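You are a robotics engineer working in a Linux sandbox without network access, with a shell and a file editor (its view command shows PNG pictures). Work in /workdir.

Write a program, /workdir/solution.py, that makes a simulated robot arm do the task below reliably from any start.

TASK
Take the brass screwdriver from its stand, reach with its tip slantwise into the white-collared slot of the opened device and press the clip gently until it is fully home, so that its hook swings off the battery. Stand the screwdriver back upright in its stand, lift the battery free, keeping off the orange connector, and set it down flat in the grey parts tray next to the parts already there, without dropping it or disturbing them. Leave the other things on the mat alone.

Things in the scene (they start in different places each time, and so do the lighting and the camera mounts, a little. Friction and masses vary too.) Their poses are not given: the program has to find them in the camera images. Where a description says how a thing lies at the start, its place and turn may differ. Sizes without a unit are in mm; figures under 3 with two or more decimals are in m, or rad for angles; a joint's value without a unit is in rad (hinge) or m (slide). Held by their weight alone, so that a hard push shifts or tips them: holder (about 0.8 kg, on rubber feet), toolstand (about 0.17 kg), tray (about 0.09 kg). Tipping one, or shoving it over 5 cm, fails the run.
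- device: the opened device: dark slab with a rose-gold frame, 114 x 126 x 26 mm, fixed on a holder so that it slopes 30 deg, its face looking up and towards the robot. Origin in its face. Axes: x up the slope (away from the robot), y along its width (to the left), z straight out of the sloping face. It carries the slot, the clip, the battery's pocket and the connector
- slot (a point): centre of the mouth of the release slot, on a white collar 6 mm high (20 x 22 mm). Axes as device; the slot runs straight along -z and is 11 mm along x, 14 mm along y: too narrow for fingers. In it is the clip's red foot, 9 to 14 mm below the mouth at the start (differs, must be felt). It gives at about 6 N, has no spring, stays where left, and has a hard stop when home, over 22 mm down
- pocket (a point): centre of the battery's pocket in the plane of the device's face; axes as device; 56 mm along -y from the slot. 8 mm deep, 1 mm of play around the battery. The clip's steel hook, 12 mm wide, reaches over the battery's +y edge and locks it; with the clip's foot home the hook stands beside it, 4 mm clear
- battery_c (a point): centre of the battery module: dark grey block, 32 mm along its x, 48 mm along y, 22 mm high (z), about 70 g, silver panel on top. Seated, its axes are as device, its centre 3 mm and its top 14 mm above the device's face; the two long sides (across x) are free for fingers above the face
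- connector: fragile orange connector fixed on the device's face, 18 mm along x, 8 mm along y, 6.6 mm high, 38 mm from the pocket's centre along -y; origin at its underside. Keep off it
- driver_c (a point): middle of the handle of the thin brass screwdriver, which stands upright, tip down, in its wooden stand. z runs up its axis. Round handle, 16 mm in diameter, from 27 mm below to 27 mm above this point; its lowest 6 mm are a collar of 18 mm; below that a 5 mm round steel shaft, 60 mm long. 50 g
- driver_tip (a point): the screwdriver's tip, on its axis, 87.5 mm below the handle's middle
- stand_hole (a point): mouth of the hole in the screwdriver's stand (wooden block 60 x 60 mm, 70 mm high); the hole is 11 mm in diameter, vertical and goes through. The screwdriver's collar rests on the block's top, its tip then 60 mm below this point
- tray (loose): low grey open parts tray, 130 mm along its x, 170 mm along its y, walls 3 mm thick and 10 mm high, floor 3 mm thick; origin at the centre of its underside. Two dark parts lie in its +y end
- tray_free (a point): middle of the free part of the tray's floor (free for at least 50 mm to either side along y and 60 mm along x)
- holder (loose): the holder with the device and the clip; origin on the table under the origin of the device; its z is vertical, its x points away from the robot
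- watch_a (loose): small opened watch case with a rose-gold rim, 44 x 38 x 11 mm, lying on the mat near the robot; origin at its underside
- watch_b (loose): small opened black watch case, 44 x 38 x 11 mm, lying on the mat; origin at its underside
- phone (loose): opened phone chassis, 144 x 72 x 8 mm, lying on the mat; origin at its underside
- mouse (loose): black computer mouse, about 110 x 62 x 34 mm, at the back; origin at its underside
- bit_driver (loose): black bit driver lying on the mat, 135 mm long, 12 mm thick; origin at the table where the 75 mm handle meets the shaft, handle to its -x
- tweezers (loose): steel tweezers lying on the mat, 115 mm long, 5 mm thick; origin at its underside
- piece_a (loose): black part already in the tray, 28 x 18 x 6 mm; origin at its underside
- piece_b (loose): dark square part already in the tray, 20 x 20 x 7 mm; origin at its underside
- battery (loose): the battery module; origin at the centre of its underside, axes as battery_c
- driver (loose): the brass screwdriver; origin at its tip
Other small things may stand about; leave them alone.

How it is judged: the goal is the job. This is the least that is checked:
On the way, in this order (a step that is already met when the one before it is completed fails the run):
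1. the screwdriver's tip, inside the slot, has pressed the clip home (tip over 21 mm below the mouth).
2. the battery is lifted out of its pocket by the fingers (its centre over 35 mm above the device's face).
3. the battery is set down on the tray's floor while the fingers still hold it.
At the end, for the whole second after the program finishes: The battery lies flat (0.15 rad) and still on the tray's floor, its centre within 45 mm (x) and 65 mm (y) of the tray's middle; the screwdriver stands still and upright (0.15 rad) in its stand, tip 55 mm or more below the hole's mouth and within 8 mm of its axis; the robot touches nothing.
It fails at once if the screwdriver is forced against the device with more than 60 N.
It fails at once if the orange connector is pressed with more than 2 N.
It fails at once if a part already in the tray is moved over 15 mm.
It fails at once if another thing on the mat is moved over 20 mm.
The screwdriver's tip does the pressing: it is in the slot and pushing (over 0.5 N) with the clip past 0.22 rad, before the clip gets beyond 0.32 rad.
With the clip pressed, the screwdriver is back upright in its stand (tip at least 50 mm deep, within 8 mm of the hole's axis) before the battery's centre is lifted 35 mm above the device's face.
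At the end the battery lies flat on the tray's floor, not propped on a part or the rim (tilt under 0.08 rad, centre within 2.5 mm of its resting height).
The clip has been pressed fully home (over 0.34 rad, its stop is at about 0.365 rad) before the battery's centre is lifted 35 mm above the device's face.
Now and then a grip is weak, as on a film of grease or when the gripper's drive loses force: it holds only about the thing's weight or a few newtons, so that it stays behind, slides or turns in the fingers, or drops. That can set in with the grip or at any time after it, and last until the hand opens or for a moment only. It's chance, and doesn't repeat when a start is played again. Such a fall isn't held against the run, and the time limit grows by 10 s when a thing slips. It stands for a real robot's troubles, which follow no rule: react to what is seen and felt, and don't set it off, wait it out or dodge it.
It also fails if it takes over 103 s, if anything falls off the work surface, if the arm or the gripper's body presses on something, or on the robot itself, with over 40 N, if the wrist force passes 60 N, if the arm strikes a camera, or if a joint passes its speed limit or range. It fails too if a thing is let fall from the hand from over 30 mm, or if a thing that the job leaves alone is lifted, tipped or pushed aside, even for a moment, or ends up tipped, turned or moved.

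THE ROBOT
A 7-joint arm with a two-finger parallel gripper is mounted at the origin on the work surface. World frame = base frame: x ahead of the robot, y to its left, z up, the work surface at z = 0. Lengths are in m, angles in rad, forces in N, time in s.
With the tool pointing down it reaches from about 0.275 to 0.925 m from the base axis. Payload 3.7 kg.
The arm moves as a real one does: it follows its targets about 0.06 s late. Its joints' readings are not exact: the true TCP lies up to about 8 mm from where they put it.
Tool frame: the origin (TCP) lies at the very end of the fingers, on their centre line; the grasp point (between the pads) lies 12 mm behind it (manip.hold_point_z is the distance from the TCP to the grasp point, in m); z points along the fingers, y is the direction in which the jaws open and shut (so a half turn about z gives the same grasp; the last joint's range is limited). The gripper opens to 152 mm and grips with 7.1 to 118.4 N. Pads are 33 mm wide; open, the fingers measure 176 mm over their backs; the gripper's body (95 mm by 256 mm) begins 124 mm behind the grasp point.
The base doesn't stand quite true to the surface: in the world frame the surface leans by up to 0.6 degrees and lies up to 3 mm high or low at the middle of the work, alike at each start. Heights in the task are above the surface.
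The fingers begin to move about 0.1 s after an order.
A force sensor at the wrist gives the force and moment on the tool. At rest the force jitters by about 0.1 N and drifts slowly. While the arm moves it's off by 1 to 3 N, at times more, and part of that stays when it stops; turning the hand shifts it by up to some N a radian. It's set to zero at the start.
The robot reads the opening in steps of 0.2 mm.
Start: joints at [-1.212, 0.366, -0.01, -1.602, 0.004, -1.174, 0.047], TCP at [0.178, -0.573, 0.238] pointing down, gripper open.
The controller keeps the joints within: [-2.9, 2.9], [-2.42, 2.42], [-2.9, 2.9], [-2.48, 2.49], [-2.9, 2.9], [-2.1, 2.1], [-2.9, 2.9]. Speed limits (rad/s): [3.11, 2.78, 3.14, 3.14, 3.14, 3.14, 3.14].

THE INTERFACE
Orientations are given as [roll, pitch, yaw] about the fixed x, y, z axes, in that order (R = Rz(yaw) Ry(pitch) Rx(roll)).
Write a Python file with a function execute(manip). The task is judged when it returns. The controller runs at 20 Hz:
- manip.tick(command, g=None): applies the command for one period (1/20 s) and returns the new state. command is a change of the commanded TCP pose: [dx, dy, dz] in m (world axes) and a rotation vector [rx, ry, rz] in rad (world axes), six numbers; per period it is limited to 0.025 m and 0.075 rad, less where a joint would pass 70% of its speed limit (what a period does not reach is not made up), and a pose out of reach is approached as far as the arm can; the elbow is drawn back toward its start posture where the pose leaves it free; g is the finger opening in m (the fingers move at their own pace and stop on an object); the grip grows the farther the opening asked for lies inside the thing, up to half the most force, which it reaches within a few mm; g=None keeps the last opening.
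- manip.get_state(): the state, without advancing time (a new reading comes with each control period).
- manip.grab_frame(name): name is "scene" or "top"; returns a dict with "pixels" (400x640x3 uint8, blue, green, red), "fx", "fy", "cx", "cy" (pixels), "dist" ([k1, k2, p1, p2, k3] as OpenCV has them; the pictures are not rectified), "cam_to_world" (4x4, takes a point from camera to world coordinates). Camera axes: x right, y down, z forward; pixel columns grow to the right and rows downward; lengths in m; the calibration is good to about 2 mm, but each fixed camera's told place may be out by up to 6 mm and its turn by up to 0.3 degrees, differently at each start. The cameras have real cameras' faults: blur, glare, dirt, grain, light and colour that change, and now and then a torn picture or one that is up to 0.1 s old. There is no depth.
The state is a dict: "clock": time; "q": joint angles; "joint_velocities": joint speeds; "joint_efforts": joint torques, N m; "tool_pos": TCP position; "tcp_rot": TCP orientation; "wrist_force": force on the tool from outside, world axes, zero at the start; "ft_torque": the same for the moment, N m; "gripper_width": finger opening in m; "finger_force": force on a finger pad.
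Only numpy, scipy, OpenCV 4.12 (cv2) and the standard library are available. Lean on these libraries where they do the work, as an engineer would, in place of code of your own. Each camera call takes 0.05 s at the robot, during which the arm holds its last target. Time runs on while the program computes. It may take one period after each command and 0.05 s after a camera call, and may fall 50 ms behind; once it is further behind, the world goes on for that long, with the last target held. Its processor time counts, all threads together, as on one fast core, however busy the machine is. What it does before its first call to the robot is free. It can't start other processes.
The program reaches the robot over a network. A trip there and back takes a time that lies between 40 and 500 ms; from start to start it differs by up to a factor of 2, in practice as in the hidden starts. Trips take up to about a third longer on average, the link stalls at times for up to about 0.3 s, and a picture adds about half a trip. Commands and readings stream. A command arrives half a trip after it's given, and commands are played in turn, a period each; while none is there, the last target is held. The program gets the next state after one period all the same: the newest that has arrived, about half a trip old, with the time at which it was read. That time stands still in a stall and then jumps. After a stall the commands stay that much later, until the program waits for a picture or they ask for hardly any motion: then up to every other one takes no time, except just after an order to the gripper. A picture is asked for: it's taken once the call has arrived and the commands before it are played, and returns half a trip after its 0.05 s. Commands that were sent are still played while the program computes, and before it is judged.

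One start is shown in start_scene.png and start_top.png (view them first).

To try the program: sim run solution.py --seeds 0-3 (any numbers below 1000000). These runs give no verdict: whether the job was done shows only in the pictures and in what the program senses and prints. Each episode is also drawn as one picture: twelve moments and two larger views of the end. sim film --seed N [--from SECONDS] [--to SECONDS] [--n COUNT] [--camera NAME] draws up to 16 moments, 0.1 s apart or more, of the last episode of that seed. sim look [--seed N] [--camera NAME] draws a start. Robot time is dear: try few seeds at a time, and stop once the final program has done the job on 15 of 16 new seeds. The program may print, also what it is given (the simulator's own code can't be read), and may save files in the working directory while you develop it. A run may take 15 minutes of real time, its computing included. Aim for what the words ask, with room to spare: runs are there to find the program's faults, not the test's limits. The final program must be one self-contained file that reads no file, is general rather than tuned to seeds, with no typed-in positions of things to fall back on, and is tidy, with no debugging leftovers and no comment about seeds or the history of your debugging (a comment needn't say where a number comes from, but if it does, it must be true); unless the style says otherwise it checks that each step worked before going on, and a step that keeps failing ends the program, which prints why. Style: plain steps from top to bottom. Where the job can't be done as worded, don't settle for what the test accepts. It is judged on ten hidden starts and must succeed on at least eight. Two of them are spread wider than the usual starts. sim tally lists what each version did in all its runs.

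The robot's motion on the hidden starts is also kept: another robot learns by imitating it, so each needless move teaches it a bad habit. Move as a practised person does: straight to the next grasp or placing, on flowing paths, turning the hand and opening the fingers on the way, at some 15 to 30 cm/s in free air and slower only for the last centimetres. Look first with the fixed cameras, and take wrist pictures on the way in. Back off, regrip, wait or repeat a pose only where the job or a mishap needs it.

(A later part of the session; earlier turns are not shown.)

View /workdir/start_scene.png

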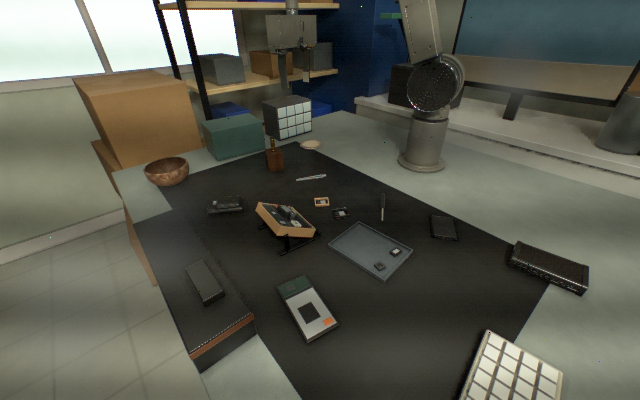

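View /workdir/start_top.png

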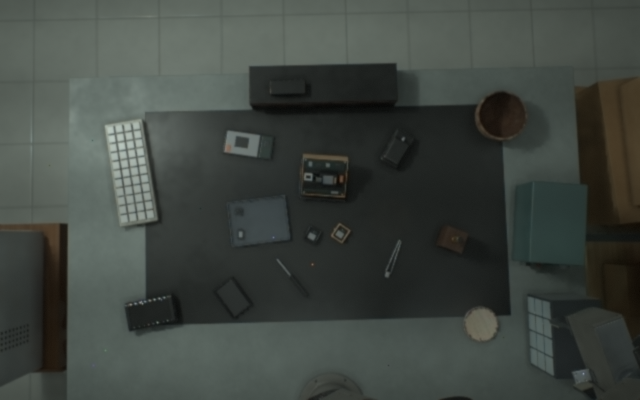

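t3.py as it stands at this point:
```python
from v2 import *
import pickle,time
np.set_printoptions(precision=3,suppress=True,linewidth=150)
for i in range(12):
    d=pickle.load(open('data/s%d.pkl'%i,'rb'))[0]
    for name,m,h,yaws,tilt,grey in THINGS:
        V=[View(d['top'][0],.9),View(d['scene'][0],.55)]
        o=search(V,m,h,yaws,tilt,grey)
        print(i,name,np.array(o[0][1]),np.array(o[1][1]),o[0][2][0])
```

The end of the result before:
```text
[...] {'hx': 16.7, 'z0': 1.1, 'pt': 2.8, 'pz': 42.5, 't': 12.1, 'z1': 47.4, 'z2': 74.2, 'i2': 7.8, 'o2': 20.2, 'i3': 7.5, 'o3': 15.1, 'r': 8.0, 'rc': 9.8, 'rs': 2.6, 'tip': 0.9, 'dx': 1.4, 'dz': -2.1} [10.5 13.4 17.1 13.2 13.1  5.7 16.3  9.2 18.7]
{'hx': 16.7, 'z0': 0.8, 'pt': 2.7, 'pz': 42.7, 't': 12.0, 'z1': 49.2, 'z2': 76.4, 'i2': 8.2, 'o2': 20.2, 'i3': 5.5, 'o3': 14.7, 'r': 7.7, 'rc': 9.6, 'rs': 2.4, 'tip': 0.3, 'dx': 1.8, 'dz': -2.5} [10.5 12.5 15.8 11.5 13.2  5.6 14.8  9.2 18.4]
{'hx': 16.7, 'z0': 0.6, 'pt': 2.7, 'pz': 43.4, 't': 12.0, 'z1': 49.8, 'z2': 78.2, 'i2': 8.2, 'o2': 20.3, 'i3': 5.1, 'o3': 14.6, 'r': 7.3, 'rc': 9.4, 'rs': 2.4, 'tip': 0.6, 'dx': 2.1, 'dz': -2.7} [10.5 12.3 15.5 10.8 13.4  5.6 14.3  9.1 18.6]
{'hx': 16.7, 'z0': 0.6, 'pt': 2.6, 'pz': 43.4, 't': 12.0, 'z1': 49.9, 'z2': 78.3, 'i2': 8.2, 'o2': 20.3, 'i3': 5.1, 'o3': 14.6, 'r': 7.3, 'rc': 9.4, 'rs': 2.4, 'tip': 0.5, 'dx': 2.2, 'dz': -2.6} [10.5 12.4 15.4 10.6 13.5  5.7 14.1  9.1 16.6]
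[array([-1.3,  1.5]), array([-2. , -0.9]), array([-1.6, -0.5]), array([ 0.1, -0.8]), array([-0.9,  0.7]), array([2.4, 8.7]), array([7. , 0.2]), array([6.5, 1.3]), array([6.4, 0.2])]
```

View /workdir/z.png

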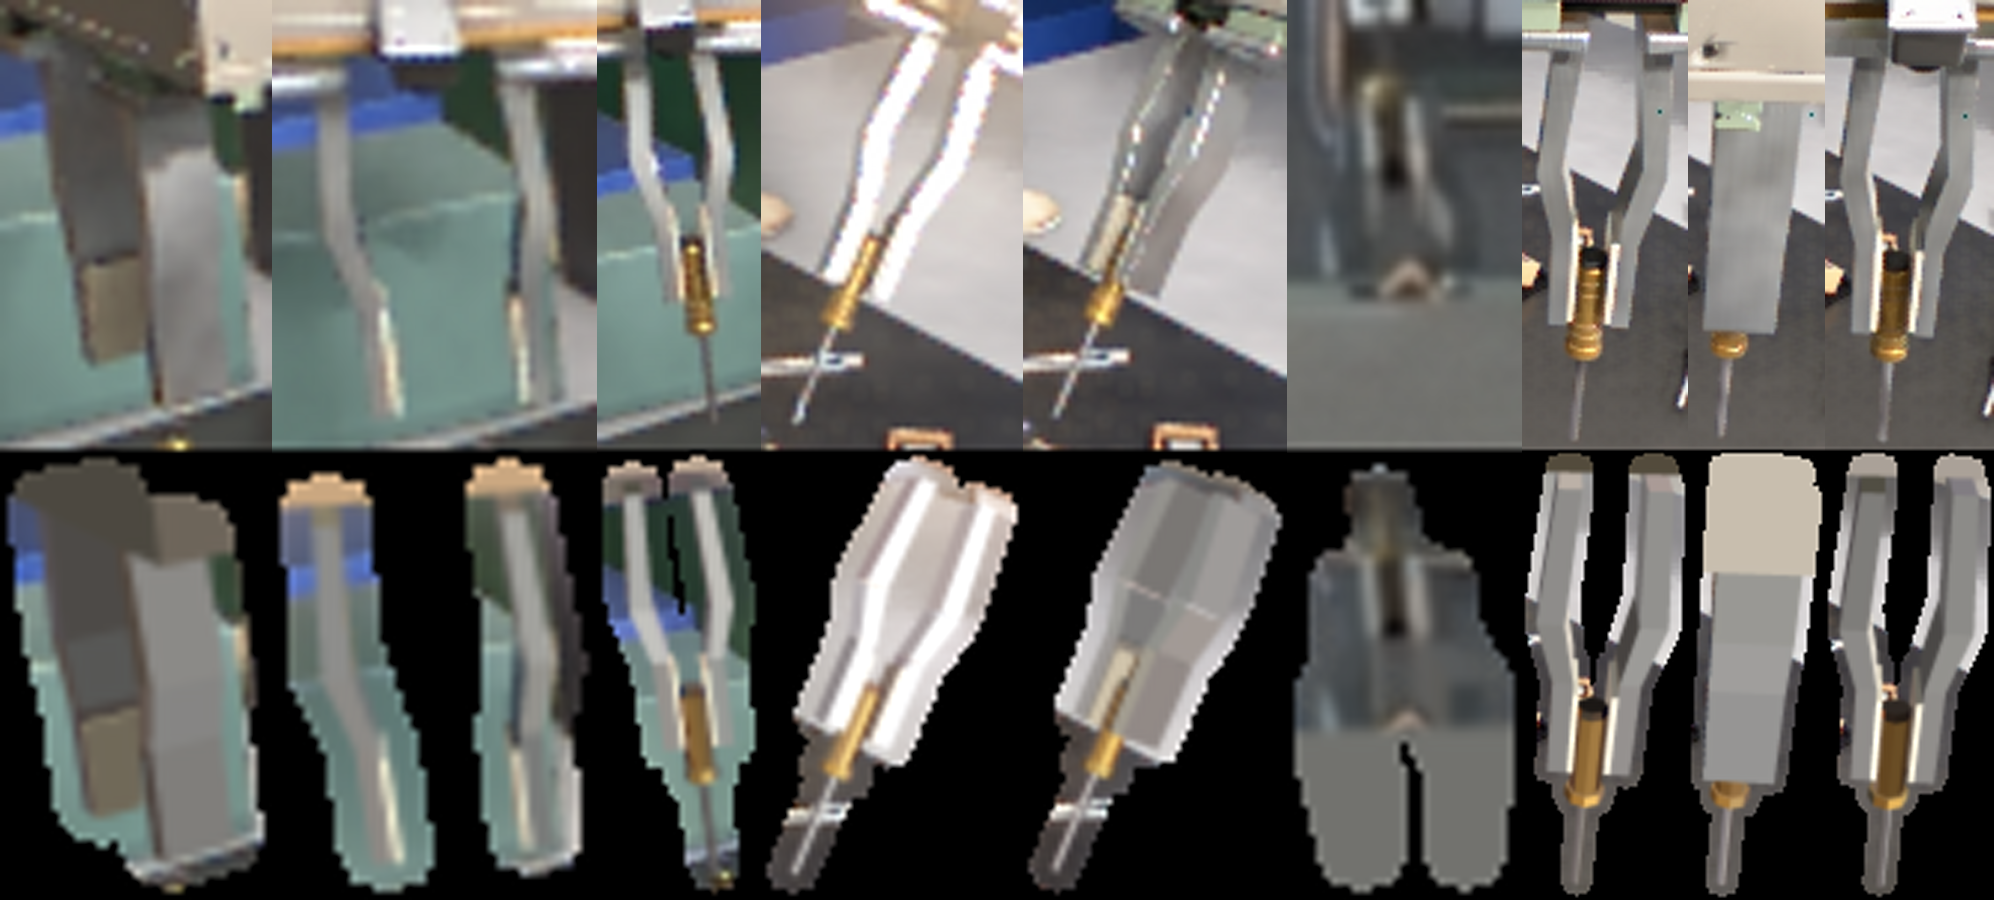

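```bash
cd /workdir; cat > solution.py <<'E'
"""Release the battery of the opened device with the screwdriver and lay it in the parts tray.

Things are found by drawing simple solid models into both camera pictures and fitting their
poses. Cameras and arm are each out by more than the slot's clearance, so before a close
approach the hand is measured in the same pictures as its target. Depths are found by touch.
"""
from dataclasses import dataclass

import cv2
import numpy as np
from scipy.optimize import least_squares
from scipy.spatial.transform import Rotation

cv2.setNumThreads(1)

MM = 1e-3
PERIOD = 0.05
X, Y, Z = np.eye(3)


class Failed(Exception):
    """The job cannot go on."""


class Slipped(Exception):
    """The fingers have lost the thing they held."""


def turn(axis, angle=1.0):
    return Rotation.from_rotvec(np.asarray(axis) * angle).as_matrix()


def unit(v):
    return v / np.linalg.norm(v)


# ---------------------------------------------------------------- solid models (sizes in mm)

MAT, DARK, GREEN, WHITE = (70, 70, 70), (55, 55, 55), (70, 80, 60), (240, 240, 240)
GOLD, ORANGE, WOOD, BRASS = (140, 185, 230), (90, 140, 235), (65, 80, 120), (40, 110, 150)
SILVER, STEEL, GREY = (200, 195, 190), (130, 130, 130), (140, 125, 115)


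def solid(low, high, colour, layer):
    """A convex solid between two rings of corners. Higher layers are drawn over lower ones."""
    low, high = np.array(low) * MM, np.array(high) * MM
    sides = [np.array([low[i - 1], low[i], high[i], high[i - 1]]) for i in range(len(low))]
    return [high] if np.array_equal(low, high) else [high, low[::-1]] + sides, colour, layer


def rectangle(x0, x1, y0, y1, z):
    y0, y1 = sorted((y0, y1))
    return [(x0, y0, z), (x1, y0, z), (x1, y1, z), (x0, y1, z)]


def box(x0, x1, y0, y1, z0, z1, colour, layer=0):
    return solid(rectangle(x0, x1, y0, y1, z0), rectangle(x0, x1, y0, y1, z1), colour, layer)


def rod(radius, z0, z1, colour, layer=0):
    angles = np.arange(8) * np.pi / 4
    ring = radius * np.c_[np.cos(angles), np.sin(angles), np.zeros(8)]
    return solid(ring + z0 * Z, ring + z1 * Z, colour, layer)


class Model:
    def __init__(self, *solids):
        faces = [face for s in solids for face in s[0]]
        self.points = np.vstack(faces)
        self.ends = np.cumsum([0] + [len(f) for f in faces])
        self.normal = np.cross([f[1] - f[0] for f in faces], [f[2] - f[1] for f in faces])
        self.centre = np.array([np.vstack(s[0]).mean(0) for s in solids for _ in s[0]])
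        self.colour = [s[1] for s in solids for _ in s[0]]
        self.layer = [s[2] for s in solids for _ in s[0]]

    def faces(self, view, pos, rot):
        """(pixel outline, colour) of each face turned to the camera, back to front."""
        eye = (view.eye - pos) @ rot
        uv = view.project(self.points @ rot.T + pos)
        facing = ((eye - self.points[self.ends[:-1]]) * self.normal).sum(1) > 0
        order = np.lexsort((-np.linalg.norm(self.centre - eye, axis=1), self.layer))
        return [(uv[self.ends[i]:self.ends[i + 1]], self.colour[i]) for i in order if facing[i]]


def finger(side, pad_layer):
    """A cranked finger; origin at the end of its pad's face, z towards the wrist."""
    profile = [(2.6, 12, 0), (2.6, 12, 50), (8.2, 20.3, 78), (5.1, 14.6, 136)]
    rings = [rectangle(-16.5, 16.5, side * inner, side * outer, z) for inner, outer, z in profile]
    return Model(box(-16.5, 16.5, 0, side * 2.6, 0, 43, WHITE, pad_layer),
                 *[solid(rings[i], rings[i + 1], STEEL, i + 1) for i in range(3)])


DEVICE = Model(
    box(-57, 57, -63, 63, -25, 0, GOLD), box(-54, 54, -60, 60, 0, 0, DARK, 1),
    box(24, 51, -55, 55, 0, 0, GREEN, 2), box(-51, -38, -55, 55, 0, 0, GREEN, 2),
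    box(32, 46, 36.5, 46.5, 2, 2, SILVER, 3), box(34, 44, -12.3, -2.3, 2, 2, SILVER, 3),
    box(-46.7, -40.7, -43, -23, 2, 2, SILVER, 3),
    box(-10, 10, 34, 56, 0, 6, WHITE, 4), box(-5.5, 5.5, 38, 52, 6, 6, SILVER, 5),
    box(-9, 9, -53, -45, 0, 6.6, ORANGE, 4), box(-16, 16, -35, 13, 0, 14, DARK, 4),
    box(-13, 13, -25, 3, 14, 14, SILVER, 5), box(-11, 11, -33, -29, 14, 14, GOLD, 5),
    box(-6, 6, 8.5, 25, 14, 17, STEEL, 6))
STAND = Model(box(-30, 30, -30, 30, -70, 0, WOOD), rod(8, 0, 49, BRASS, 1), rod(8, 49, 54, STEEL, 2))
TRAY = Model(box(-65, 65, -85, 85, 0, 10, GREY), box(-62, 62, -82, 82, 10, 10, GREY, 1))
DRIVER = Model(rod(2.5, 0, 60.5, STEEL), rod(9.5, 60.5, 66.5, BRASS, 1),
               rod(7.8, 66.5, 110, BRASS, 2), rod(7.2, 110, 114.5, DARK, 3))
NEAR_FINGER = {side: finger(side, 0) for side in (1, -1)}
FAR_FINGER = {side: finger(side, 1.5) for side in (1, -1)}
HAND_BODY = Model(box(-47.5, 47.5, -128, 128, 152, 260, STEEL))

SLOPE = turn(Y, -np.pi / 6)
DEVICE_HEIGHT = 57 * MM                   # of the device's origin on its holder
SLOT = np.array([0, 45, 6]) * MM          # in the device's frame
POCKET = np.array([0, -11, 0]) * MM
STAND_HEIGHT = 70 * MM
TRAY_FREE = np.array([0, -25, 3]) * MM    # in the tray's frame
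SHAFT = 60.5 * MM
DRIVER_GRIP = 97 * MM                     # from the tip to where the pads hold the handle
PAD_MIDDLE = 12 * MM                      # from the TCP back to the grasp point


# ---------------------------------------------------------------- seeing

BLUR = {"top": 0.9, "scene": 0.55}        # pixels
SUBPIXELS = 5
OPPONENT = np.array([[0.33, 0.34, 0.33], [-1, 0, 1], [-0.5, 1, -0.5]])  # grey, red-blue, green


class View:
    """One picture with its calibration."""

    def __init__(self, name, frame):
        self.name, self.blur = name, BLUR[name]
        self.image = frame["pixels"].astype(np.float32)
        self.K = np.array([[frame["fx"], 0, frame["cx"]], [0, frame["fy"], frame["cy"]], [0, 0, 1]])
        self.dist = np.array(frame["dist"], float)
        pose = np.array(frame["cam_to_world"], float)
        self.rot, self.eye = pose[:3, :3], pose[:3, 3]

    def project(self, points):
        local = (np.reshape(points, (-1, 3)) - self.eye) @ self.rot
        return cv2.projectPoints(local, np.zeros(3), np.zeros(3), self.K, self.dist)[0][:, 0]

    def shows(self, point):
        u, v = self.project(point)[0]
        return 0 < u < self.image.shape[1] and 0 < v < self.image.shape[0]

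    def on_plane(self, uv, height):
        ray = self.rot @ np.r_[cv2.undistortPoints(np.array([[uv]], float), self.K, self.dist)[0, 0], 1]
        return self.eye + ray * (height - self.eye[2]) / ray[2]


@dataclass
class Thing:
    pos: np.ndarray
    rot: np.ndarray
    bias: dict  # by camera: how far from their true place it shows things near this one


def window(faces, margin):
    """Corner and size of the pixel rectangle around the faces."""
    uv = np.vstack([outline for outline, _ in faces])
    corner = np.floor(uv.min(0) - margin).astype(int)
    return corner, np.ceil(uv.max(0) + margin).astype(int) + 1 - corner


def cut(image, corner, size):
    return cv2.getRectSubPix(image, size.tolist(), (corner + (size - 1) / 2).tolist())


def coverage(faces, corner, size, blur):
    """Each pixel's share of background (channel 0) and of each face."""
    (w, h), n, k = size, len(faces) + 1, SUBPIXELS
    labels = np.zeros((h * k, w * k), np.uint8)
    for i, (outline, _) in enumerate(faces):
        fine = np.rint(((outline - corner + 0.5) * k - 0.5) * 16).astype(np.int32)
        cv2.fillConvexPoly(labels, fine, i + 1, cv2.LINE_8, 4)
    cell = (np.arange(h * k) // k * w * n)[:, None] + np.arange(w * k) // k * n
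    counts = np.bincount((cell + labels).ravel(), minlength=h * w * n).reshape(h, w, n)
    return cv2.GaussianBlur(counts.astype(np.float32) / k ** 2, (5, 5), blur)


class Patch:
    """The pixels around a model. The faces' colours are left free, so lighting does not matter.

    The background is smooth or, if an earlier view is given, that view under another light.
    """

    def __init__(self, view, faces, margin=4, earlier=None):
        self.blur = view.blur
        self.corner, self.size = window(faces, margin)
        inside = coverage(faces, self.corner, self.size, self.blur)[..., 0] < 0.7
        disc = cv2.getStructuringElement(cv2.MORPH_ELLIPSE, (2 * margin + 1,) * 2)
        self.mask = cv2.dilate(inside.astype(np.uint8), disc) > 0
        pixels = cut(view.image, self.corner, self.size)[self.mask] @ OPPONENT.T
        self.pixels = pixels - pixels.mean(0)
        v, u = np.nonzero(self.mask)
        u, v = u / self.size[0] - 0.5, v / self.size[1] - 0.5
        self.glare = np.c_[u, v]
        self.background = np.c_[np.ones_like(u), u, v, u * u, u * v, v * v]
        if earlier is not None:
            old = cut(earlier.image, self.corner, self.size)[self.mask] / 50
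            self.background = np.c_[self.background, old, old.mean(1)[:, None] * self.glare]
        self.noise = 1.0
        self.noise = self.misfit(faces).std() + 0.1

    def misfit(self, faces):
        cover = coverage(faces, self.corner, self.size, self.blur)[self.mask]
        terms = np.c_[cover[:, 1:], self.glare, cover[:, :1] * self.background]
        colours = np.linalg.solve(terms.T @ terms + 0.02 * np.eye(terms.shape[1]), terms.T @ self.pixels)
        return (self.pixels - terms @ colours).ravel() / self.noise


def fit(misfit, start, steps):
    """Robust least squares, with slopes taken over steps that are coarser than the drawing's grain."""
    def scaled(q):
        return misfit(start + q * steps)

    def slopes(q):
        return np.array([scaled(q + e) - scaled(q - e) for e in np.eye(len(q))]).T / 2

    return start + steps * least_squares(scaled, np.zeros(len(start)), slopes, loss="soft_l1", f_scale=1.5,
                                         x_scale=3.0, max_nfev=4, xtol=2e-2, ftol=1e-4).x


def contrast(image, grey_weight):
    """Local contrast in brightness and in colour."""
    mixed = cv2.transform(image, np.float32(OPPONENT * [[grey_weight], [1], [1]]))
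    return cv2.GaussianBlur(mixed, (0, 0), 1.2) - cv2.GaussianBlur(mixed, (0, 0), 4)


def correlate(view, picture, model, pos, rot, grey_weight, reach):
    """Match of the model at each shift within reach pixels, and the pixel of the first shift."""
    faces = model.faces(view, pos, rot)
    corner, size = window(faces, 5)
    drawn = coverage(faces, corner - 8, size + 16, view.blur) @ np.float32([MAT] + [c for _, c in faces])
    template = contrast(drawn, grey_weight)[8:-8, 8:-8]
    scores = cv2.matchTemplate(cut(picture, corner - reach, size + 2 * reach), template, cv2.TM_CCOEFF_NORMED)
    return scores, view.project(pos)[0] - reach


def search(views, model, height, yaws, tilt, grey_weight):
    """Best match over the work area: its score, its yaw and its place as each camera has it."""
    top = views[0]
    pictures = [contrast(view.image, grey_weight) for view in views]
    middle = top.on_plane(top.K[:2, 2], height)
    maps = [correlate(top, pictures[0], model, middle, turn(Z, yaw) @ tilt, grey_weight, np.array([220, 120]))
            for yaw in yaws]
    by_yaw, origin = np.array([scores for scores, _ in maps]), maps[0][1]
    peaks, candidates = by_yaw.max(0), []
    for _ in range(8):
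        u, v = cv2.minMaxLoc(peaks)[3]
        cv2.circle(peaks, (u, v), 15, -1, -1)
        yaw, pos = yaws[by_yaw[:, v, u].argmax()], top.on_plane(origin + (u, v), height)
        if not all(view.shows(pos) for view in views):
            continue
        score, places = 0, []
        for view, picture in zip(views, pictures):
            scores, first = correlate(view, picture, model, pos, turn(Z, yaw) @ tilt, grey_weight, 8)
            pos = view.on_plane(first + cv2.minMaxLoc(scores)[3], height)
            score += scores.max() / len(views)
            places.append(pos)
        candidates.append((score, yaw, places))
    return max(candidates, key=lambda c: c[0], default=(0, 0, []))


def refine(view, model, place, yaw, tilt):
    """Place and yaw of a model standing at a known height, to a fraction of a pixel."""
    def faces(q):
        return model.faces(view, np.r_[q[:2], place[2]], turn(Z, q[2]) @ tilt)

    q = np.r_[place[:2], yaw]
    for _ in range(2):
        patch = Patch(view, faces(q))
        q = fit(lambda q: patch.misfit(faces(q)), q, np.array([MM, MM, 0.015]))
    return np.r_[q[:2], place[2]], q[2]


def locate(views, model, height, yaws, tilt=np.eye(3), grey_weight=1.0):
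    """The Thing that the model shows, or None."""
    score, yaw, places = search(views, model, height, np.radians(yaws), tilt, grey_weight)
    if score < 0.4:
        return None
    places, yaws = zip(*[refine(view, model, place, yaw, tilt) for view, place in zip(views, places)])
    rays = [unit(place - view.eye) for view, place in zip(views, places)]
    across = [np.eye(3) - np.outer(ray, ray) for ray in rays]
    weights = [across[0] / 4.0 ** 2, across[1] / 3.0 ** 2, np.outer(Z, Z) / 1.5 ** 2]
    pos = np.linalg.solve(sum(weights), sum(w @ p for w, p in zip(weights, places + (height * Z,))))
    bias = {view.name: a @ (place - pos) for view, a, place in zip(views, across, places)}
    return Thing(pos, turn(Z, np.mean(yaws)) @ tilt, bias)


def driver_in_hand(hold):
    """Tip and axes of the screwdriver in the hand's frame.

    hold is (offset across the pads, slide towards the wrist, lean about the jaws' axis).
    """
    rot = turn(Y, hold[2])
    return hold[0] * X + PAD_MIDDLE * Z + (hold[1] - DRIVER_GRIP) * rot[:, 2], rot


def hand_faces(view, reading, shift, hold, body=True):
    pos, rot = reading.pos + shift, reading.rot
    side = 1 if (view.eye - pos) @ rot[:, 1] > 0 else -1
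    jaw = side * reading.width / 2 * rot[:, 1]
    faces = FAR_FINGER[-side].faces(view, pos - jaw, rot)
    if hold is not None:
        tip, axes = driver_in_hand(hold)
        faces += DRIVER.faces(view, pos + rot @ tip, rot @ axes)
    faces += NEAR_FINGER[side].faces(view, pos + jaw, rot)
    return faces + (HAND_BODY.faces(view, pos, rot) if body else [])


def best_of(options, misfit):
    return min(options, key=lambda option: np.square(misfit(option)).sum())


def measure_hand(shots, empty, near, hold=None):
    """How far the hand is from where the arm says, as seen beside the Thing near; and its hold."""
    def faces(shot, error, hold, body=True):
        return hand_faces(*shot, near.bias[shot[0].name] + error, hold, body)

    def patch(shot, error, holds, margin):
        outline = [face for h in holds for face in faces(shot, error, h, body=False)]
        return Patch(shot[0], outline, margin, empty[shot[0].name])

    # The hand, coarsely: across the scene camera's line of sight, then along it.
    scene = shots[-1]
    ray = unit(scene[1].pos - scene[0].eye)
    side = unit(np.cross(ray, Z))
    up = np.cross(side, ray)
    grid = np.arange(-12, 13, 3) * MM
    wide = patch(scene, np.zeros(3), [hold], 8)
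    error = best_of([a * side + b * up for a in grid for b in grid], lambda e: wide.misfit(faces(scene, e, hold)))

    # The screwdriver between the fingers, coarsely.
    if hold is not None:
        wide = patch(scene, error, [hold + (0, -10 * MM, lean) for lean in (-0.4, 0, 0.4)], 10)
        leans = np.r_[-0.7:-0.01:0.07, 0, 0.07:0.71:0.07]
        for changes in ([(a, 0, 0) for a in grid] + [(a, 0, b) for a in grid[2:7:2] for b in leans],
                        [(0, a * MM, 0) for a in range(-24, 25, 3)],
                        [(a, 0, b) for a in grid / 2 for b in (-0.04, 0, 0.04)]):
            hold = best_of(hold + np.array(changes), lambda h: wide.misfit(faces(scene, error, h)))
    for shot in shots[:-1]:
        wide = patch(shot, error, [hold], 8)
        error = best_of([error + a * MM * ray for a in range(-16, 17, 2)], lambda e: wide.misfit(faces(shot, e, hold)))

    # Both together in all views.
    def split(q):
        return q[:3], (None if hold is None else q[3:])

    def misfit(q):
        return np.concatenate([p.misfit(faces(shot, *split(q))) for p, shot in zip(patches, shots)]
                              + [[(q[:3] @ ray) / (4 * MM if len(shots) > 1 else 0.1 * MM)]])

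    q = error if hold is None else np.r_[error, hold]
    for _ in range(2):
        patches = [patch(shot, q[:3], [split(q)[1]], 3) for shot in shots]
        q = fit(misfit, q, np.array([0.8 * MM] * 5 + [0.012])[:len(q)])
    return split(q)


# ---------------------------------------------------------------- moving and feeling

FAST, BRISK, NEAR = 0.28, 0.16, 0.08      # m/s
TURN_RATE = 1.2                           # rad/s


def hand_rot(pose):
    """A pose is (x, y, z, tilt about x, tilt about y, yaw). The hand's z runs from the TCP to the wrist."""
    return turn([pose[3], pose[4], 0]) @ turn(Z, pose[5])


def hand_pose(pos, rot):
    axis = np.cross(Z, rot[:, 2])
    tilt = axis / np.sinc(np.arccos(np.clip(rot[2, 2], -1, 1)) / np.pi)
    flat = turn(-tilt) @ rot
    return np.r_[pos, tilt[:2], np.arctan2(flat[1, 0], flat[0, 0])]


def shifted(pose, by):
    return pose + np.r_[by, 0, 0, 0]


class Reading:
    def __init__(self, state):
        self.clock = state["clock"]
        self.pos = np.array(state["tool_pos"])
        self.rot = Rotation.from_euler("xyz", state["tcp_rot"]).as_matrix() @ np.diag([1, -1, -1])
        self.force = np.array(state["wrist_force"])
        self.width, self.grip = state["gripper_width"], state["finger_force"]


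class Arm:
    def __init__(self, manip):
        self.manip = manip
        self.readings = [Reading(manip.get_state())]
        self.pose = hand_pose(self.now.pos, self.now.rot)
        self.holding = False

    @property
    def now(self):
        return self.readings[-1]

    def force(self, periods):
        return np.mean([r.force for r in self.readings[-periods:]], axis=0)

    def step(self, pose, opening=None):
        spin = Rotation.from_matrix(hand_rot(pose) @ hand_rot(self.pose).T).as_rotvec()
        self.readings.append(Reading(self.manip.tick(np.r_[pose[:3] - self.pose[:3], spin], opening)))
        self.pose = pose
        if self.holding and all(r.grip < 0.05 for r in self.readings[-3:]):
            self.holding = False
            raise Slipped

    def wait(self, seconds, until=lambda: False):
        for _ in range(round(seconds / PERIOD)):
            if until():
                break
            self.step(self.pose)

    def path(self, legs, blend):
        """Poses, a period apart, along (pose, speed) legs, with the corners and both ends smoothed."""
        poses = [self.pose]
        for pose, speed in legs:
            change = pose - poses[-1]
            seconds = max(np.linalg.norm(change[:3]) / speed, np.linalg.norm(change[3:]) / TURN_RATE)
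            poses += list(np.linspace(poses[-1], pose, int(seconds / PERIOD) + 2)[1:])
        kernel = np.hanning(round(blend / PERIOD) + 2)[1:-1]
        steps = np.array([np.convolve(d, kernel / kernel.sum()) for d in np.diff(poses, axis=0).T]).T
        return self.pose + np.cumsum(steps, axis=0)

    def move(self, *legs, opening=None, blend=0.55):
        for pose in self.path(legs, blend):
            self.step(pose, opening)
            opening = None

    def feel(self, *legs, until, blend=0.3):
        """Move until something is felt, and tell whether it was. Readings lag, so wait for the last."""
        for pose in self.path(legs, blend):
            self.step(pose)
            if until():
                return True
        self.wait(0.5, until)
        return until()

    def grasp(self, width, squeeze):
        """Close softly on a thing of the given width, and tell whether it is there."""
        self.wait(0.6, lambda: np.linalg.norm(self.now.pos - self.pose[:3]) < 6 * MM)
        for opening in np.linspace(width + 8 * MM, width - squeeze, 7):
            self.step(self.pose, opening)
        self.wait(1.2, lambda: all(r.grip > 3 and abs(r.width - self.now.width) < 0.3 * MM
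                                   for r in self.readings[-3:]) and self.now.width < width + MM)
        self.holding = self.now.grip > 0.05 and abs(self.now.width - width) < 4 * MM
        return self.holding

    def release(self, opening):
        self.holding = False
        width = self.now.width
        self.step(self.pose, opening)
        self.wait(1.5, lambda: self.now.width > min(width + 2 * MM, opening - MM))

    def look(self, *names):
        """A (view, reading) shot from each of the named cameras."""
        shots = []
        for name in names:
            view = View(name, self.manip.grab_frame(name))
            self.readings.append(Reading(self.manip.get_state()))
            shots.append((view, self.now))
        return shots


# ---------------------------------------------------------------- the steps of the job

def execute(manip):
    arm = Arm(manip)
    views = [view for view, _ in arm.look("top", "scene")]
    empty = {view.name: view for view in views}
    device = locate(views, DEVICE, DEVICE_HEIGHT, range(-40, 41, 10), SLOPE)
    stand = locate(views, STAND, STAND_HEIGHT, range(0, 90, 18), grey_weight=0.25)
    tray = locate(views, TRAY, 0, range(-42, 43, 7), grey_weight=0.4)
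    print(device.pos, stand.pos, tray.pos)

    sight = empty["scene"].eye - stand.pos
    rs = turn(Z, np.arctan2(sight[1], sight[0]))
    hold = np.zeros(3)

    def at(tip, rot, hold, error):
        t, axes = driver_in_hand(hold)
        return hand_pose(tip - rot @ axes.T @ t - error, rot @ axes.T)
    seat = stand.pos - SHAFT * Z
    arm.move((at(seat + 48 * MM * Z, rs, hold, 0), FAST), opening=45 * MM)
    arm.wait(0.15)
    es, _ = measure_hand(arm.look("scene"), empty, stand)
    print('es', es * 1000); manip.mark('grasp')
    arm.move((at(seat + 30 * MM * Z, rs, hold, es), NEAR), (at(seat, rs, hold, es), NEAR), blend=0.35)
    print(arm.grasp(16 * MM, 1.5 * MM), arm.now.width, arm.now.grip)
    axis = device.rot[:, 2]
    mouth = device.pos + device.rot @ SLOT
    arm.move((at(stand.pos + 50 * MM * Z, rs, hold, es), BRISK), (at(mouth + 65 * MM * axis, device.rot, hold, 0), FAST),
             (at(mouth + 18 * MM * axis, device.rot, hold, 0), BRISK))
    arm.wait(0.15)
    ed, h2 = measure_hand(arm.look("top", "scene"), empty, device, hold)
    print('ed', ed * 1000, h2 * 1000); manip.mark('press')
    P = lambda d: at(mouth - d * MM * axis, device.rot, h2, ed)
    f0 = arm.force(2)
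    push = lambda: (arm.now.force - f0) @ axis
    depth = lambda: (P(0)[:3] - arm.now.pos) @ axis
    manip.mark(('frame', P(0)[:3], device.rot))
    r = arm.feel((P(-10), 0.04), (P(-3), 0.02), (P(19), 0.01), (P(30), 0.004), until=lambda: push() > (4 if depth() < 5 * MM else 12))
    d = depth() * 1000
    print(r, d)
    arm.move((P(d - 2), 0.05), (P(5), 0.03), blend=0.15)
    arm.wait(0.8)
    for k in (0, 1):
        w = []
        for s in (1, -1):
            u = s * device.rot[:, k]; f0 = arm.force(3)
            arm.feel((shifted(P(5), 8 * MM * u), 0.003), until=lambda: (arm.now.force - f0) @ u < -1.5)
            w.append((arm.now.pos - P(5)[:3]) @ device.rot[:, k] * 1000)
            arm.move((P(5), 0.03), blend=0.15); arm.wait(0.8)
        print('walls', k, np.round(w, 1), 'centre', np.mean(w).round(1))
    es = es - rs @ (driver_in_hand(h2 * (1, 1, 0))[0] - driver_in_hand(hold)[0])
    hold = h2 * (1, 1, 0)
    S = lambda d: at(stand.pos - d * MM * Z, rs, hold, es)
    arm.move((P(-5), NEAR), (P(-65), BRISK), (S(-50), FAST), (S(-8), BRISK))
    manip.mark(('frame', S(0)[:3], rs))
    arm.wait(0.4); f0 = arm.force(2)
    r = arm.feel((S(8), 0.02), (S(57), NEAR), (S(66), 0.006), until=lambda: (arm.now.force - f0)[2] > 4)
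    print('seat', r, (S(0)[2] - arm.now.pos[2]) * 1000)
    arm.move((shifted(arm.pose, (arm.now.pos[2] - arm.pose[2]) * Z), NEAR), blend=0.1)
    arm.release(48 * MM)
    rb = device.rot @ turn(Z, np.pi / 2)
    B = lambda h: hand_pose(device.pos + device.rot @ POCKET + h * MM * axis - ed, rb)
    arm.move((shifted(arm.pose, 75 * MM * Z), FAST), (B(75), FAST), (B(22), BRISK), (B(4), 0.05))
    manip.mark(('frame', B(0)[:3], device.rot))
    print(arm.grasp(32 * MM, 1.5 * MM), arm.now.width, arm.now.grip)
    T = lambda h: hand_pose(tray.pos + tray.rot @ TRAY_FREE + (12 + h) * MM * Z - ed, tray.rot @ turn(Z, np.pi / 2))
    arm.move((B(16), 0.04), (B(80), BRISK), (T(100), FAST), (T(8), BRISK))
    manip.mark(('frame', T(0)[:3], tray.rot))
    arm.wait(0.4); f0 = arm.force(2)
    r = arm.feel((T(-10), 0.006), until=lambda: (arm.now.force - f0)[2] > 3)
    print('floor', r, (arm.now.pos[2] - T(0)[2]) * 1000)
    arm.move((shifted(arm.pose, (arm.now.pos[2] - arm.pose[2]) * Z), NEAR), blend=0.1)
    arm.release(48 * MM)
    arm.move((T(80), BRISK))
E
cat > wrap.txt <<'E'

_execute = execute
class _Rec:
    def __init__(s, m): s.m=m; s.log=[]; s.frames=[]; s.marks=[]; s.hold_point_z=m.hold_point_z
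    def tick(s,c,g=None):
        r=s.m.tick(c,g); s.log.append((np.array(c),g,r)); return r
    def get_state(s): return s.m.get_state()
    def grab_frame(s,n):
        f=s.m.grab_frame(n); s.frames.append((n,f,s.m.get_state(),len(s.log))); return f
    def mark(s,t): s.marks.append((len(s.log),t))
def execute(manip):
    import pickle
    np.set_printoptions(precision=3,suppress=True)
    r=_Rec(manip)
    try: _execute(r)
    finally:
        k='%08d'%(abs(hash(r.frames[0][1]['cam_to_world'][0][3]))%10**8); print('KEY',k)
        pickle.dump((r.log,r.frames,r.marks),open('data/r_%s.pkl'%k,'wb'))
E
cat > run.sh <<'E'
#!/bin/bash
cd /workdir; cat solution.py $2 wrap.txt > dev.py; sim run dev.py --seeds $1 > last.log; cat last.log >> all.log
awk '/^seed [0-9]+:/{s=$2;sub(":","",s)} /KEY/{system("mv data/r_"$2".pkl data/run"s".pkl")}' last.log; grep -v KEY last.log | sed 's/(forces smoothed.*limit)//'
E
chmod +x run.sh
cat > t3.py <<'E'
import solution as S,pickle,time,numpy as np
from solution import *
np.set_printoptions(precision=3,suppress=True,linewidth=150)
def mx(c,key,default):
    c=sorted(c,key=key)[::-1];print('  %.2f/%.2f'%(c[0][0],c[1][0]),end=' ');return c[0]
S.max=mx
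for i in range(12):
    d=pickle.load(open('data/s%d.pkl'%i,'rb'))[0];views=[View(n,d[n][0]) for n in('top','scene')];t=time.time()
    print(locate(views, DEVICE, DEVICE_HEIGHT, range(-40, 41, 10), SLOPE).pos,end='')
    print(locate(views, STAND, STAND_HEIGHT, range(0, 90, 18), grey_weight=0.25).pos,end='')
    print(locate(views, TRAY, 0, range(-42, 43, 7), grey_weight=0.4).pos,i,round(time.time()-t,1))
E
OPENBLAS_NUM_THREADS=1 python3 t3.py
```

```text
  0.77/0.38 [0.679 0.064 0.058]  0.81/0.41 [ 0.494 -0.405  0.071]  0.41/0.31 [0.492 0.346 0.001] 0 2.1
  0.72/0.47 [0.684 0.109 0.057]  0.75/0.38 [0.426 0.291 0.07 ]  0.68/0.54 [ 0.607 -0.303 -0.   ] 1 1.8
  0.79/0.56 [ 0.534 -0.042  0.057]  0.80/0.37 [ 0.459 -0.342  0.07 ]  0.45/0.27 [0.435 0.179 0.   ] 2 1.7
  0.83/0.57 [ 0.514 -0.076  0.057]  0.81/0.37 [ 0.595 -0.262  0.07 ]  0.53/0.30 [ 0.486  0.338 -0.   ] 3 1.4
  0.77/0.36 [0.638 0.074 0.057]  0.66/0.38 [0.52  0.356 0.07 ]  0.63/0.50 [ 0.468 -0.368  0.   ] 4 1.3
  0.86/0.44 [0.633 0.085 0.057]  0.71/0.42 [ 0.527 -0.321  0.07 ]  0.51/0.34 [0.41  0.355 0.   ] 5 1.5
  0.70/0.28 [0.655 0.054 0.057]  0.71/0.41 [ 0.591 -0.224  0.07 ]  0.37/0.24 
Traceback (most recent call last):
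  File "/workdir/t3.py", line 11, in <module>
    print(locate(views, TRAY, 0, range(-42, 43, 7), grey_weight=0.4).pos,i,round(time.time()-t,1))
          ^^^^^^^^^^^^^^^^^^^^^^^^^^^^^^^^^^^^^^^^^^^^^^^^^^^^^^^^^^^^^^
AttributeError: 'NoneType' object has no attribute 'pos'
```

```bash
cd /workdir; python3 - <<'E'
s=open('solution.py').read()
def R(a,b):
    global s
    assert a in s,a
    s=s.replace(a,b)
R("box(-62, 62, -82, 82, 10, 10, GREY, 1))","box(-62, 62, -82, 82, 10, 10, GREY, 1),\n             box(21, 39, 38, 66, 9, 9, MAT, 2), box(-43, -23, 45, 65, 9, 9, STEEL, 2))")
R('''

# ---------------------------------------------------------------- seeing
''','''

@dataclass
class Kind:
    """What to look for: a model, how it stands, and which contrast shows it best."""
    name: str
    model: Model
    height: float
    yaws: range         # degrees
    tilt: np.ndarray
    grey_weight: float  # of brightness against colour
    scale: int          # pixels


DEVICE_KIND = Kind("device", DEVICE, DEVICE_HEIGHT, range(-40, 41, 10), SLOPE, 1.0, 1)
STAND_KIND = Kind("screwdriver's stand", STAND, STAND_HEIGHT, range(0, 90, 18), np.eye(3), 0.25, 1)
TRAY_KIND = Kind("tray", TRAY, 0.0, range(-40, 41, 10), np.eye(3), 0.25, 3)


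# ---------------------------------------------------------------- seeing
''')
a=s.index('def contrast');b=s.index('    rays = [unit')
s=s[:a]+'''def contrast(image, kind):
    """Local contrast in brightness and in colour."""
    mixed = cv2.transform(image, np.float32(OPPONENT * [[kind.grey_weight], [1], [1]]))
    return cv2.GaussianBlur(mixed, (0, 0), 1.1 * kind.scale) - cv2.GaussianBlur(mixed, (0, 0), 4 * kind.scale)


def correlate(view, picture, kind, pos, yaw, reach):
    """Match of the model at each shift within reach pixels, and the pixel of the first shift."""
    faces = kind.model.faces(view, pos, turn(Z, yaw) @ kind.tilt)
    corner, size = window(faces, 3 + 2 * kind.scale)
    drawn = coverage(faces, corner - 8, size + 16, view.blur) @ np.float32([MAT] + [c for _, c in faces])
    template = contrast(drawn, kind)[8:-8, 8:-8]
    scores = cv2.matchTemplate(cut(picture, corner - reach, size + 2 * reach), template, cv2.TM_CCOEFF_NORMED)
    return scores, view.project(pos)[0] - reach


def search(views, kind):
    """Best match over the work area: its score, its yaw and its place as each camera has it."""
    top, yaws = views[0], np.radians(kind.yaws)
    pictures = [contrast(view.image, kind) for view in views]
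    middle = top.on_plane(top.K[:2, 2], kind.height)
    maps = [correlate(top, pictures[0], kind, middle, yaw, np.array([220, 120])) for yaw in yaws]
    by_yaw, origin = np.array([scores for scores, _ in maps]), maps[0][1]
    peaks, candidates = by_yaw.max(0), []
    for _ in range(8):
        u, v = cv2.minMaxLoc(peaks)[3]
        cv2.circle(peaks, (u, v), 20, -1, -1)
        yaw, pos = yaws[by_yaw[:, v, u].argmax()], top.on_plane(origin + (u, v), kind.height)
        if not all(view.shows(pos) for view in views):
            continue
        score, places = 0, []
        for view, picture in zip(views, pictures):
            scores, first = correlate(view, picture, kind, pos, yaw, 8)
            pos = view.on_plane(first + cv2.minMaxLoc(scores)[3], kind.height)
            score += scores.max() / len(views)
            places.append(pos)
        candidates.append((score, yaw, places))
    return max(candidates, key=lambda c: c[0], default=(0, 0, []))


def refine(view, kind, place, yaw):
    """Place and yaw of a model standing at a known height, to a fraction of a pixel."""
    def faces(q):
        return kind.model.faces(view, np.r_[q[:2], kind.height], turn(Z, q[2]) @ kind.tilt)

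    q = np.r_[place[:2], yaw]
    for _ in range(2):
        patch = Patch(view, faces(q))
        q = fit(lambda q: patch.misfit(faces(q)), q, np.array([MM, MM, 0.015]))
    return np.r_[q[:2], kind.height], q[2]


def locate(views, kind):
    """The Thing of this kind, or None."""
    score, yaw, places = search(views, kind)
    if score < 0.45:
        return None
    places, yaws = zip(*[refine(view, kind, place, yaw) for view, place in zip(views, places)])
'''+s[b:]
R("np.mean(yaws)) @ tilt","np.mean(yaws)) @ kind.tilt")
import re
f=lambda s:re.sub(r"locate\(views, (DEVICE|STAND|TRAY), [^()]*\([^()]*\)[^()]*\)",r"locate(views, \1_KIND)",s)
open('solution.py','w').write(f(s));t=f(open('t3.py').read());open('t3.py','w').write(t)
E
OPENBLAS_NUM_THREADS=1 python3 t3.py && time ./run.sh 0-3
```

```text
  0.76/0.37 
Traceback (most recent call last):
  File "/workdir/t3.py", line 9, in <module>
    print(locate(views, DEVICE_KIND).pos,end='')
          ~~~~~~^^^^^^^^^^^^^^^^^^^^
  File "/workdir/solution.py", line 304, in locate
    pos = np.linalg.solve(sum(weights), sum(w @ p for w, p in zip(weights, places + (height * Z,))))
                                                                                     ^^^^^^
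NameError: name 'height' is not defined. Did you mean: 'weights'?
```

```bash
cd /workdir; sed -i 's/places + (height \* Z,)/places + (kind.height * Z,)/' solution.py; OPENBLAS_NUM_THREADS=1 python3 t3.py && time ./run.sh 0-3
```

```text
  0.76/0.37 [0.679 0.064 0.058]  0.80/0.40 [ 0.494 -0.405  0.071]  0.76/0.38 [0.496 0.345 0.001] 0 1.4
  0.71/0.46 [0.684 0.109 0.057]  0.74/0.37 [0.426 0.291 0.07 ]  0.86/0.61 [ 0.606 -0.303 -0.   ] 1 1.2
  0.79/0.55 [ 0.534 -0.042  0.057]  0.79/0.37 [ 0.459 -0.342  0.07 ]  0.68/0.38 [ 0.434  0.179 -0.   ] 2 1.2
  0.83/0.56 [ 0.514 -0.076  0.057]  0.80/0.37 [ 0.595 -0.262  0.07 ]  0.86/0.40 [ 0.489  0.339 -0.001] 3 1.7
  0.76/0.38 [0.638 0.074 0.057]  0.65/0.37 [0.52  0.356 0.07 ]  0.75/0.48 [ 0.466 -0.363 -0.001] 4 1.7
  0.86/0.38 [0.633 0.085 0.057]  0.70/0.41 [ 0.527 -0.321  0.07 ]  0.77/0.36 [ 0.411  0.356 -0.   ] 5 1.8
  0.69/0.27 [0.655 0.054 0.057]  0.71/0.40 [ 0.591 -0.224  0.07 ]  0.71/0.32 [ 0.533  0.26  -0.001] 6 1.3
  0.82/0.36 [ 0.633 -0.039  0.057]  0.57/0.28 [0.595 0.32  0.07 ]  0.65/0.43 [ 0.42  -0.169 -0.   ] 7 1.7
  0.84/0.53 [ 0.637 -0.073  0.057]  0.80/0.33 [ 0.41  -0.333  0.07 ]  0.83/0.38 [ 0.467  0.223 -0.001] 8 1.2
  0.83/0.37 [0.629 0.02  0.057]  0.77/0.37 [ 0.53  -0.234  0.07 ]  0.41/0.28 
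Traceback (most recent call last):
  File "/workdir/t3.py", line 11, in <module>
    print(locate(views, TRAY_KIND).pos,i,round(time.time()-t,1))
          ^^^^^^^^^^^^^^^^^^^^^^^^^^^^
AttributeError: 'NoneType' object has no attribute 'pos'
```

```bash
cd /workdir; export OPENBLAS_NUM_THREADS=1; cat > t7.py <<'E'
import solution as S,pickle,time,numpy as np
from solution import *
def mx(c,key,default):
    c=sorted(c,key=key)[::-1];o=[x for x in c if np.linalg.norm(x[2][0]-c[0][2][0])>.07];print('%.0f/%.0f'%(100*c[0][0],100*o[0][0]),end=' ');return c[0]
S.max=mx;c0=S.contrast
V=[]
for i in range(12):
    d=pickle.load(open('data/s%d.pkl'%i,'rb'))[0];V.append([View(n,d[n][0]) for n in('top','scene')])
for k,gs in((TRAY_KIND,(.25,.6)),(STAND_KIND,(.25,)),(DEVICE_KIND,(1,))):
 for g in gs:
  for t in (2,6,1000):
    k.grey_weight=g;S.contrast=lambda i,k:np.arcsinh(c0(i,k)/t)*t
    print(k.name[:6],g,t,end=': ')
    for v in V: search(v,k)
    print()
E
python3 t7.py
```

```text
tray 0.25 2: 78/41 87/31 74/32 88/45 77/40 79/36 73/29 71/36 86/43 53/33 74/41 66/32 
tray 0.25 6: 77/40 87/31 73/33 87/42 76/38 78/36 72/29 68/33 85/39 48/37 72/39 64/36 
tray 0.25 1000: 76/38 86/31 68/38 86/40 75/36 77/36 71/30 65/32 83/38 41/28 67/38 58/38 
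tray 0.6 2: 77/46 87/30 77/38 86/48 78/43 82/37 76/39 75/42 85/45 61/28 75/46 67/34 
tray 0.6 6: 76/47 86/31 76/40 84/48 78/43 81/38 76/41 75/43 83/45 60/31 74/47 67/37 
tray 0.6 1000: 74/46 86/31 74/40 81/47 76/43 78/39 76/43 74/43 80/44 52/33 71/47 65/39 
screwd 0.25 2: 73/37 70/34 73/29 76/32 65/33 66/36 63/34 61/25 75/31 75/28 72/30 70/29 
screwd 0.25 6: 77/39 72/36 76/35 78/38 66/36 68/39 67/38 60/26 77/32 77/33 74/32 71/31 
screwd 0.25 1000: 80/40 74/37 79/37 80/37 65/37 70/41 71/40 57/28 80/33 77/37 75/33 69/32 
device 1 2: 72/25 70/22 75/19 79/21 75/21 78/20 69/21 82/26 83/27 77/25 80/21 80/29 
device 1 6: 76/26 72/23 78/23 83/21 76/21 82/22 71/24 84/26 85/28 81/27 82/22 83/29 
device 1 1000: 76/25 71/26 79/24 83/34 76/25 86/25 69/24 82/25 84/28 83/27 81/24 82/29
```

```bash
cd /workdir; python3 - <<'E'
s=open('solution.py').read()
s=s.replace("    return cv2.GaussianBlur(mixed, (0, 0), 1.1 * kind.scale) - cv2.GaussianBlur(mixed, (0, 0), 4 * kind.scale)","    fine, coarse = (cv2.GaussianBlur(mixed, (0, 0), blur * kind.scale) for blur in (1.1, 4))\n    return np.arcsinh((fine - coarse) / 3)").replace('in brightness and in colour."""','in brightness and in colour, with strong edges toned down."""').replace("0.25, 3)","0.6, 3)").replace("score < 0.45","score < 0.4")
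open('solution.py','w').write(s)
E
time ./run.sh 0-3
```

```text
seed 0: ran (51.21 s, 2.74 s of it while the program computed)
  peaks : {'wrist_N': 44.96, 'joint_speed': 0.6}
  printed:
    [0.679 0.064 0.058] [ 0.494 -0.405  0.071] [0.496 0.345 0.001]
    es [ 0.464 -2.177  4.8  ]
    True 0.015246000000000001 32.52751171588898
    ed [7.063 8.242 2.733] [-5.212 10.75  77.205]
    True 21.785300854105195
    walls 0 [ 5.9 -3.2] centre 1.4
    walls 1 [ 5.  -5.2] centre -0.1
    seat True 60.623254632627216
    True 0.031416 40.121140480041504
    floor True 4.580443029214583
seed 1: stopped at 48.47 s: the program stopped with an error, or used up its computing time (48.47 s, 2.68 s of it while the program computed)
  peaks : {'wrist_N': 45.39, 'joint_speed': 0.49}
  printed:
    Traceback (most recent call last):
      File "/workdir/dev.py", line 578, in execute
        try: _execute(r)
             ~~~~~~~~^^^
      File "/workdir/dev.py", line 556, in execute
        arm.move((B(16), 0.04), (B(80), BRISK), (T(100), FAST), (T(8), BRISK))
        ~~~~~~~~^^^^^^^^^^^^^^^^^^^^^^^^^^^^^^^^^^^^^^^^^^^^^^^^^^^^^^^^^^^^^^
      File "/workdir/dev.py", line 452, in move
        self.step(pose, opening)
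        ~~~~~~~~~^^^^^^^^^^^^^^^
      File "/workdir/dev.py", line 431, in step
        raise Slipped
    program.Slipped
    [0.684 0.109 0.057] [0.426 0.291 0.07 ] [ 0.606 -0.303 -0.   ]
    es [-6.373  5.228  6.665]
    True 0.015246000000000001 32.623535006955535
    ed [-8.809 -1.445 -6.828] [-2.438  3.307 -9.403]
    True 12.038172722046506
    walls 0 [ 8.3 -7.7] centre 0.3
    walls 1 [ 7.5 -8.5] centre -0.5
    seat True 59.98509891305669
    True 0.030492000000000002 1.3074828068056377
seed 2: stopped at 40.82 s: the force at the wrist passed 60 N (40.82 s, 2.56 s of it while the program computed)
  peaks : {'wrist_N': 60.3, 'joint_speed': 0.7}
  printed:
    [ 0.534 -0.042  0.057] [ 0.459 -0.342  0.07 ] [ 0.434  0.179 -0.   ]
    es [ 1.825 -1.921  2.014]
    True 0.015246000000000001 32.75861066475045
    ed [4.399 9.671 1.457] [-8.59   2.446 28.494]
    False 30.080261723835452
    walls 0 [13.1 -2.8] centre 5.2
    walls 1 [-19.2 -25.9] centre -22.5
    seat True 0.402443769458416
seed 3: stopped at 36.21 s: the force at the wrist passed 60 N (36.21 s, 2.16 s of it while the program computed)
  peaks : {'wrist_N': 60.32, 'joint_speed': 0.69}
  printed:
    [ 0.514 -0.076  0.057] [ 0.595 -0.262  0.07 ] [ 0.489  0.339 -0.001]
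    es [ 0.778 -3.791  7.31 ]
    True 0.015246000000000001 32.70765511479112
    ed [-6.328 -0.884  4.654] [ 2.816  0.402 36.783]
    True 24.43633087180102
    walls 0 [ 4.4 -2.9] centre 0.7
    walls 1 [ 4.1 -6. ] centre -1.0
    seat True 60.40096072781241
seed 0 drawn, picture: /workdir/pics/film_17_0.png
seed 1 drawn, picture: /workdir/pics/film_17_1.png
seed 2 drawn, picture: /workdir/pics/film_17_2.png
seed 3 drawn, picture: /workdir/pics/film_17_3.png
4 run

real	1m8.979s
user	0m0.100s
sys	0m0.013s
```

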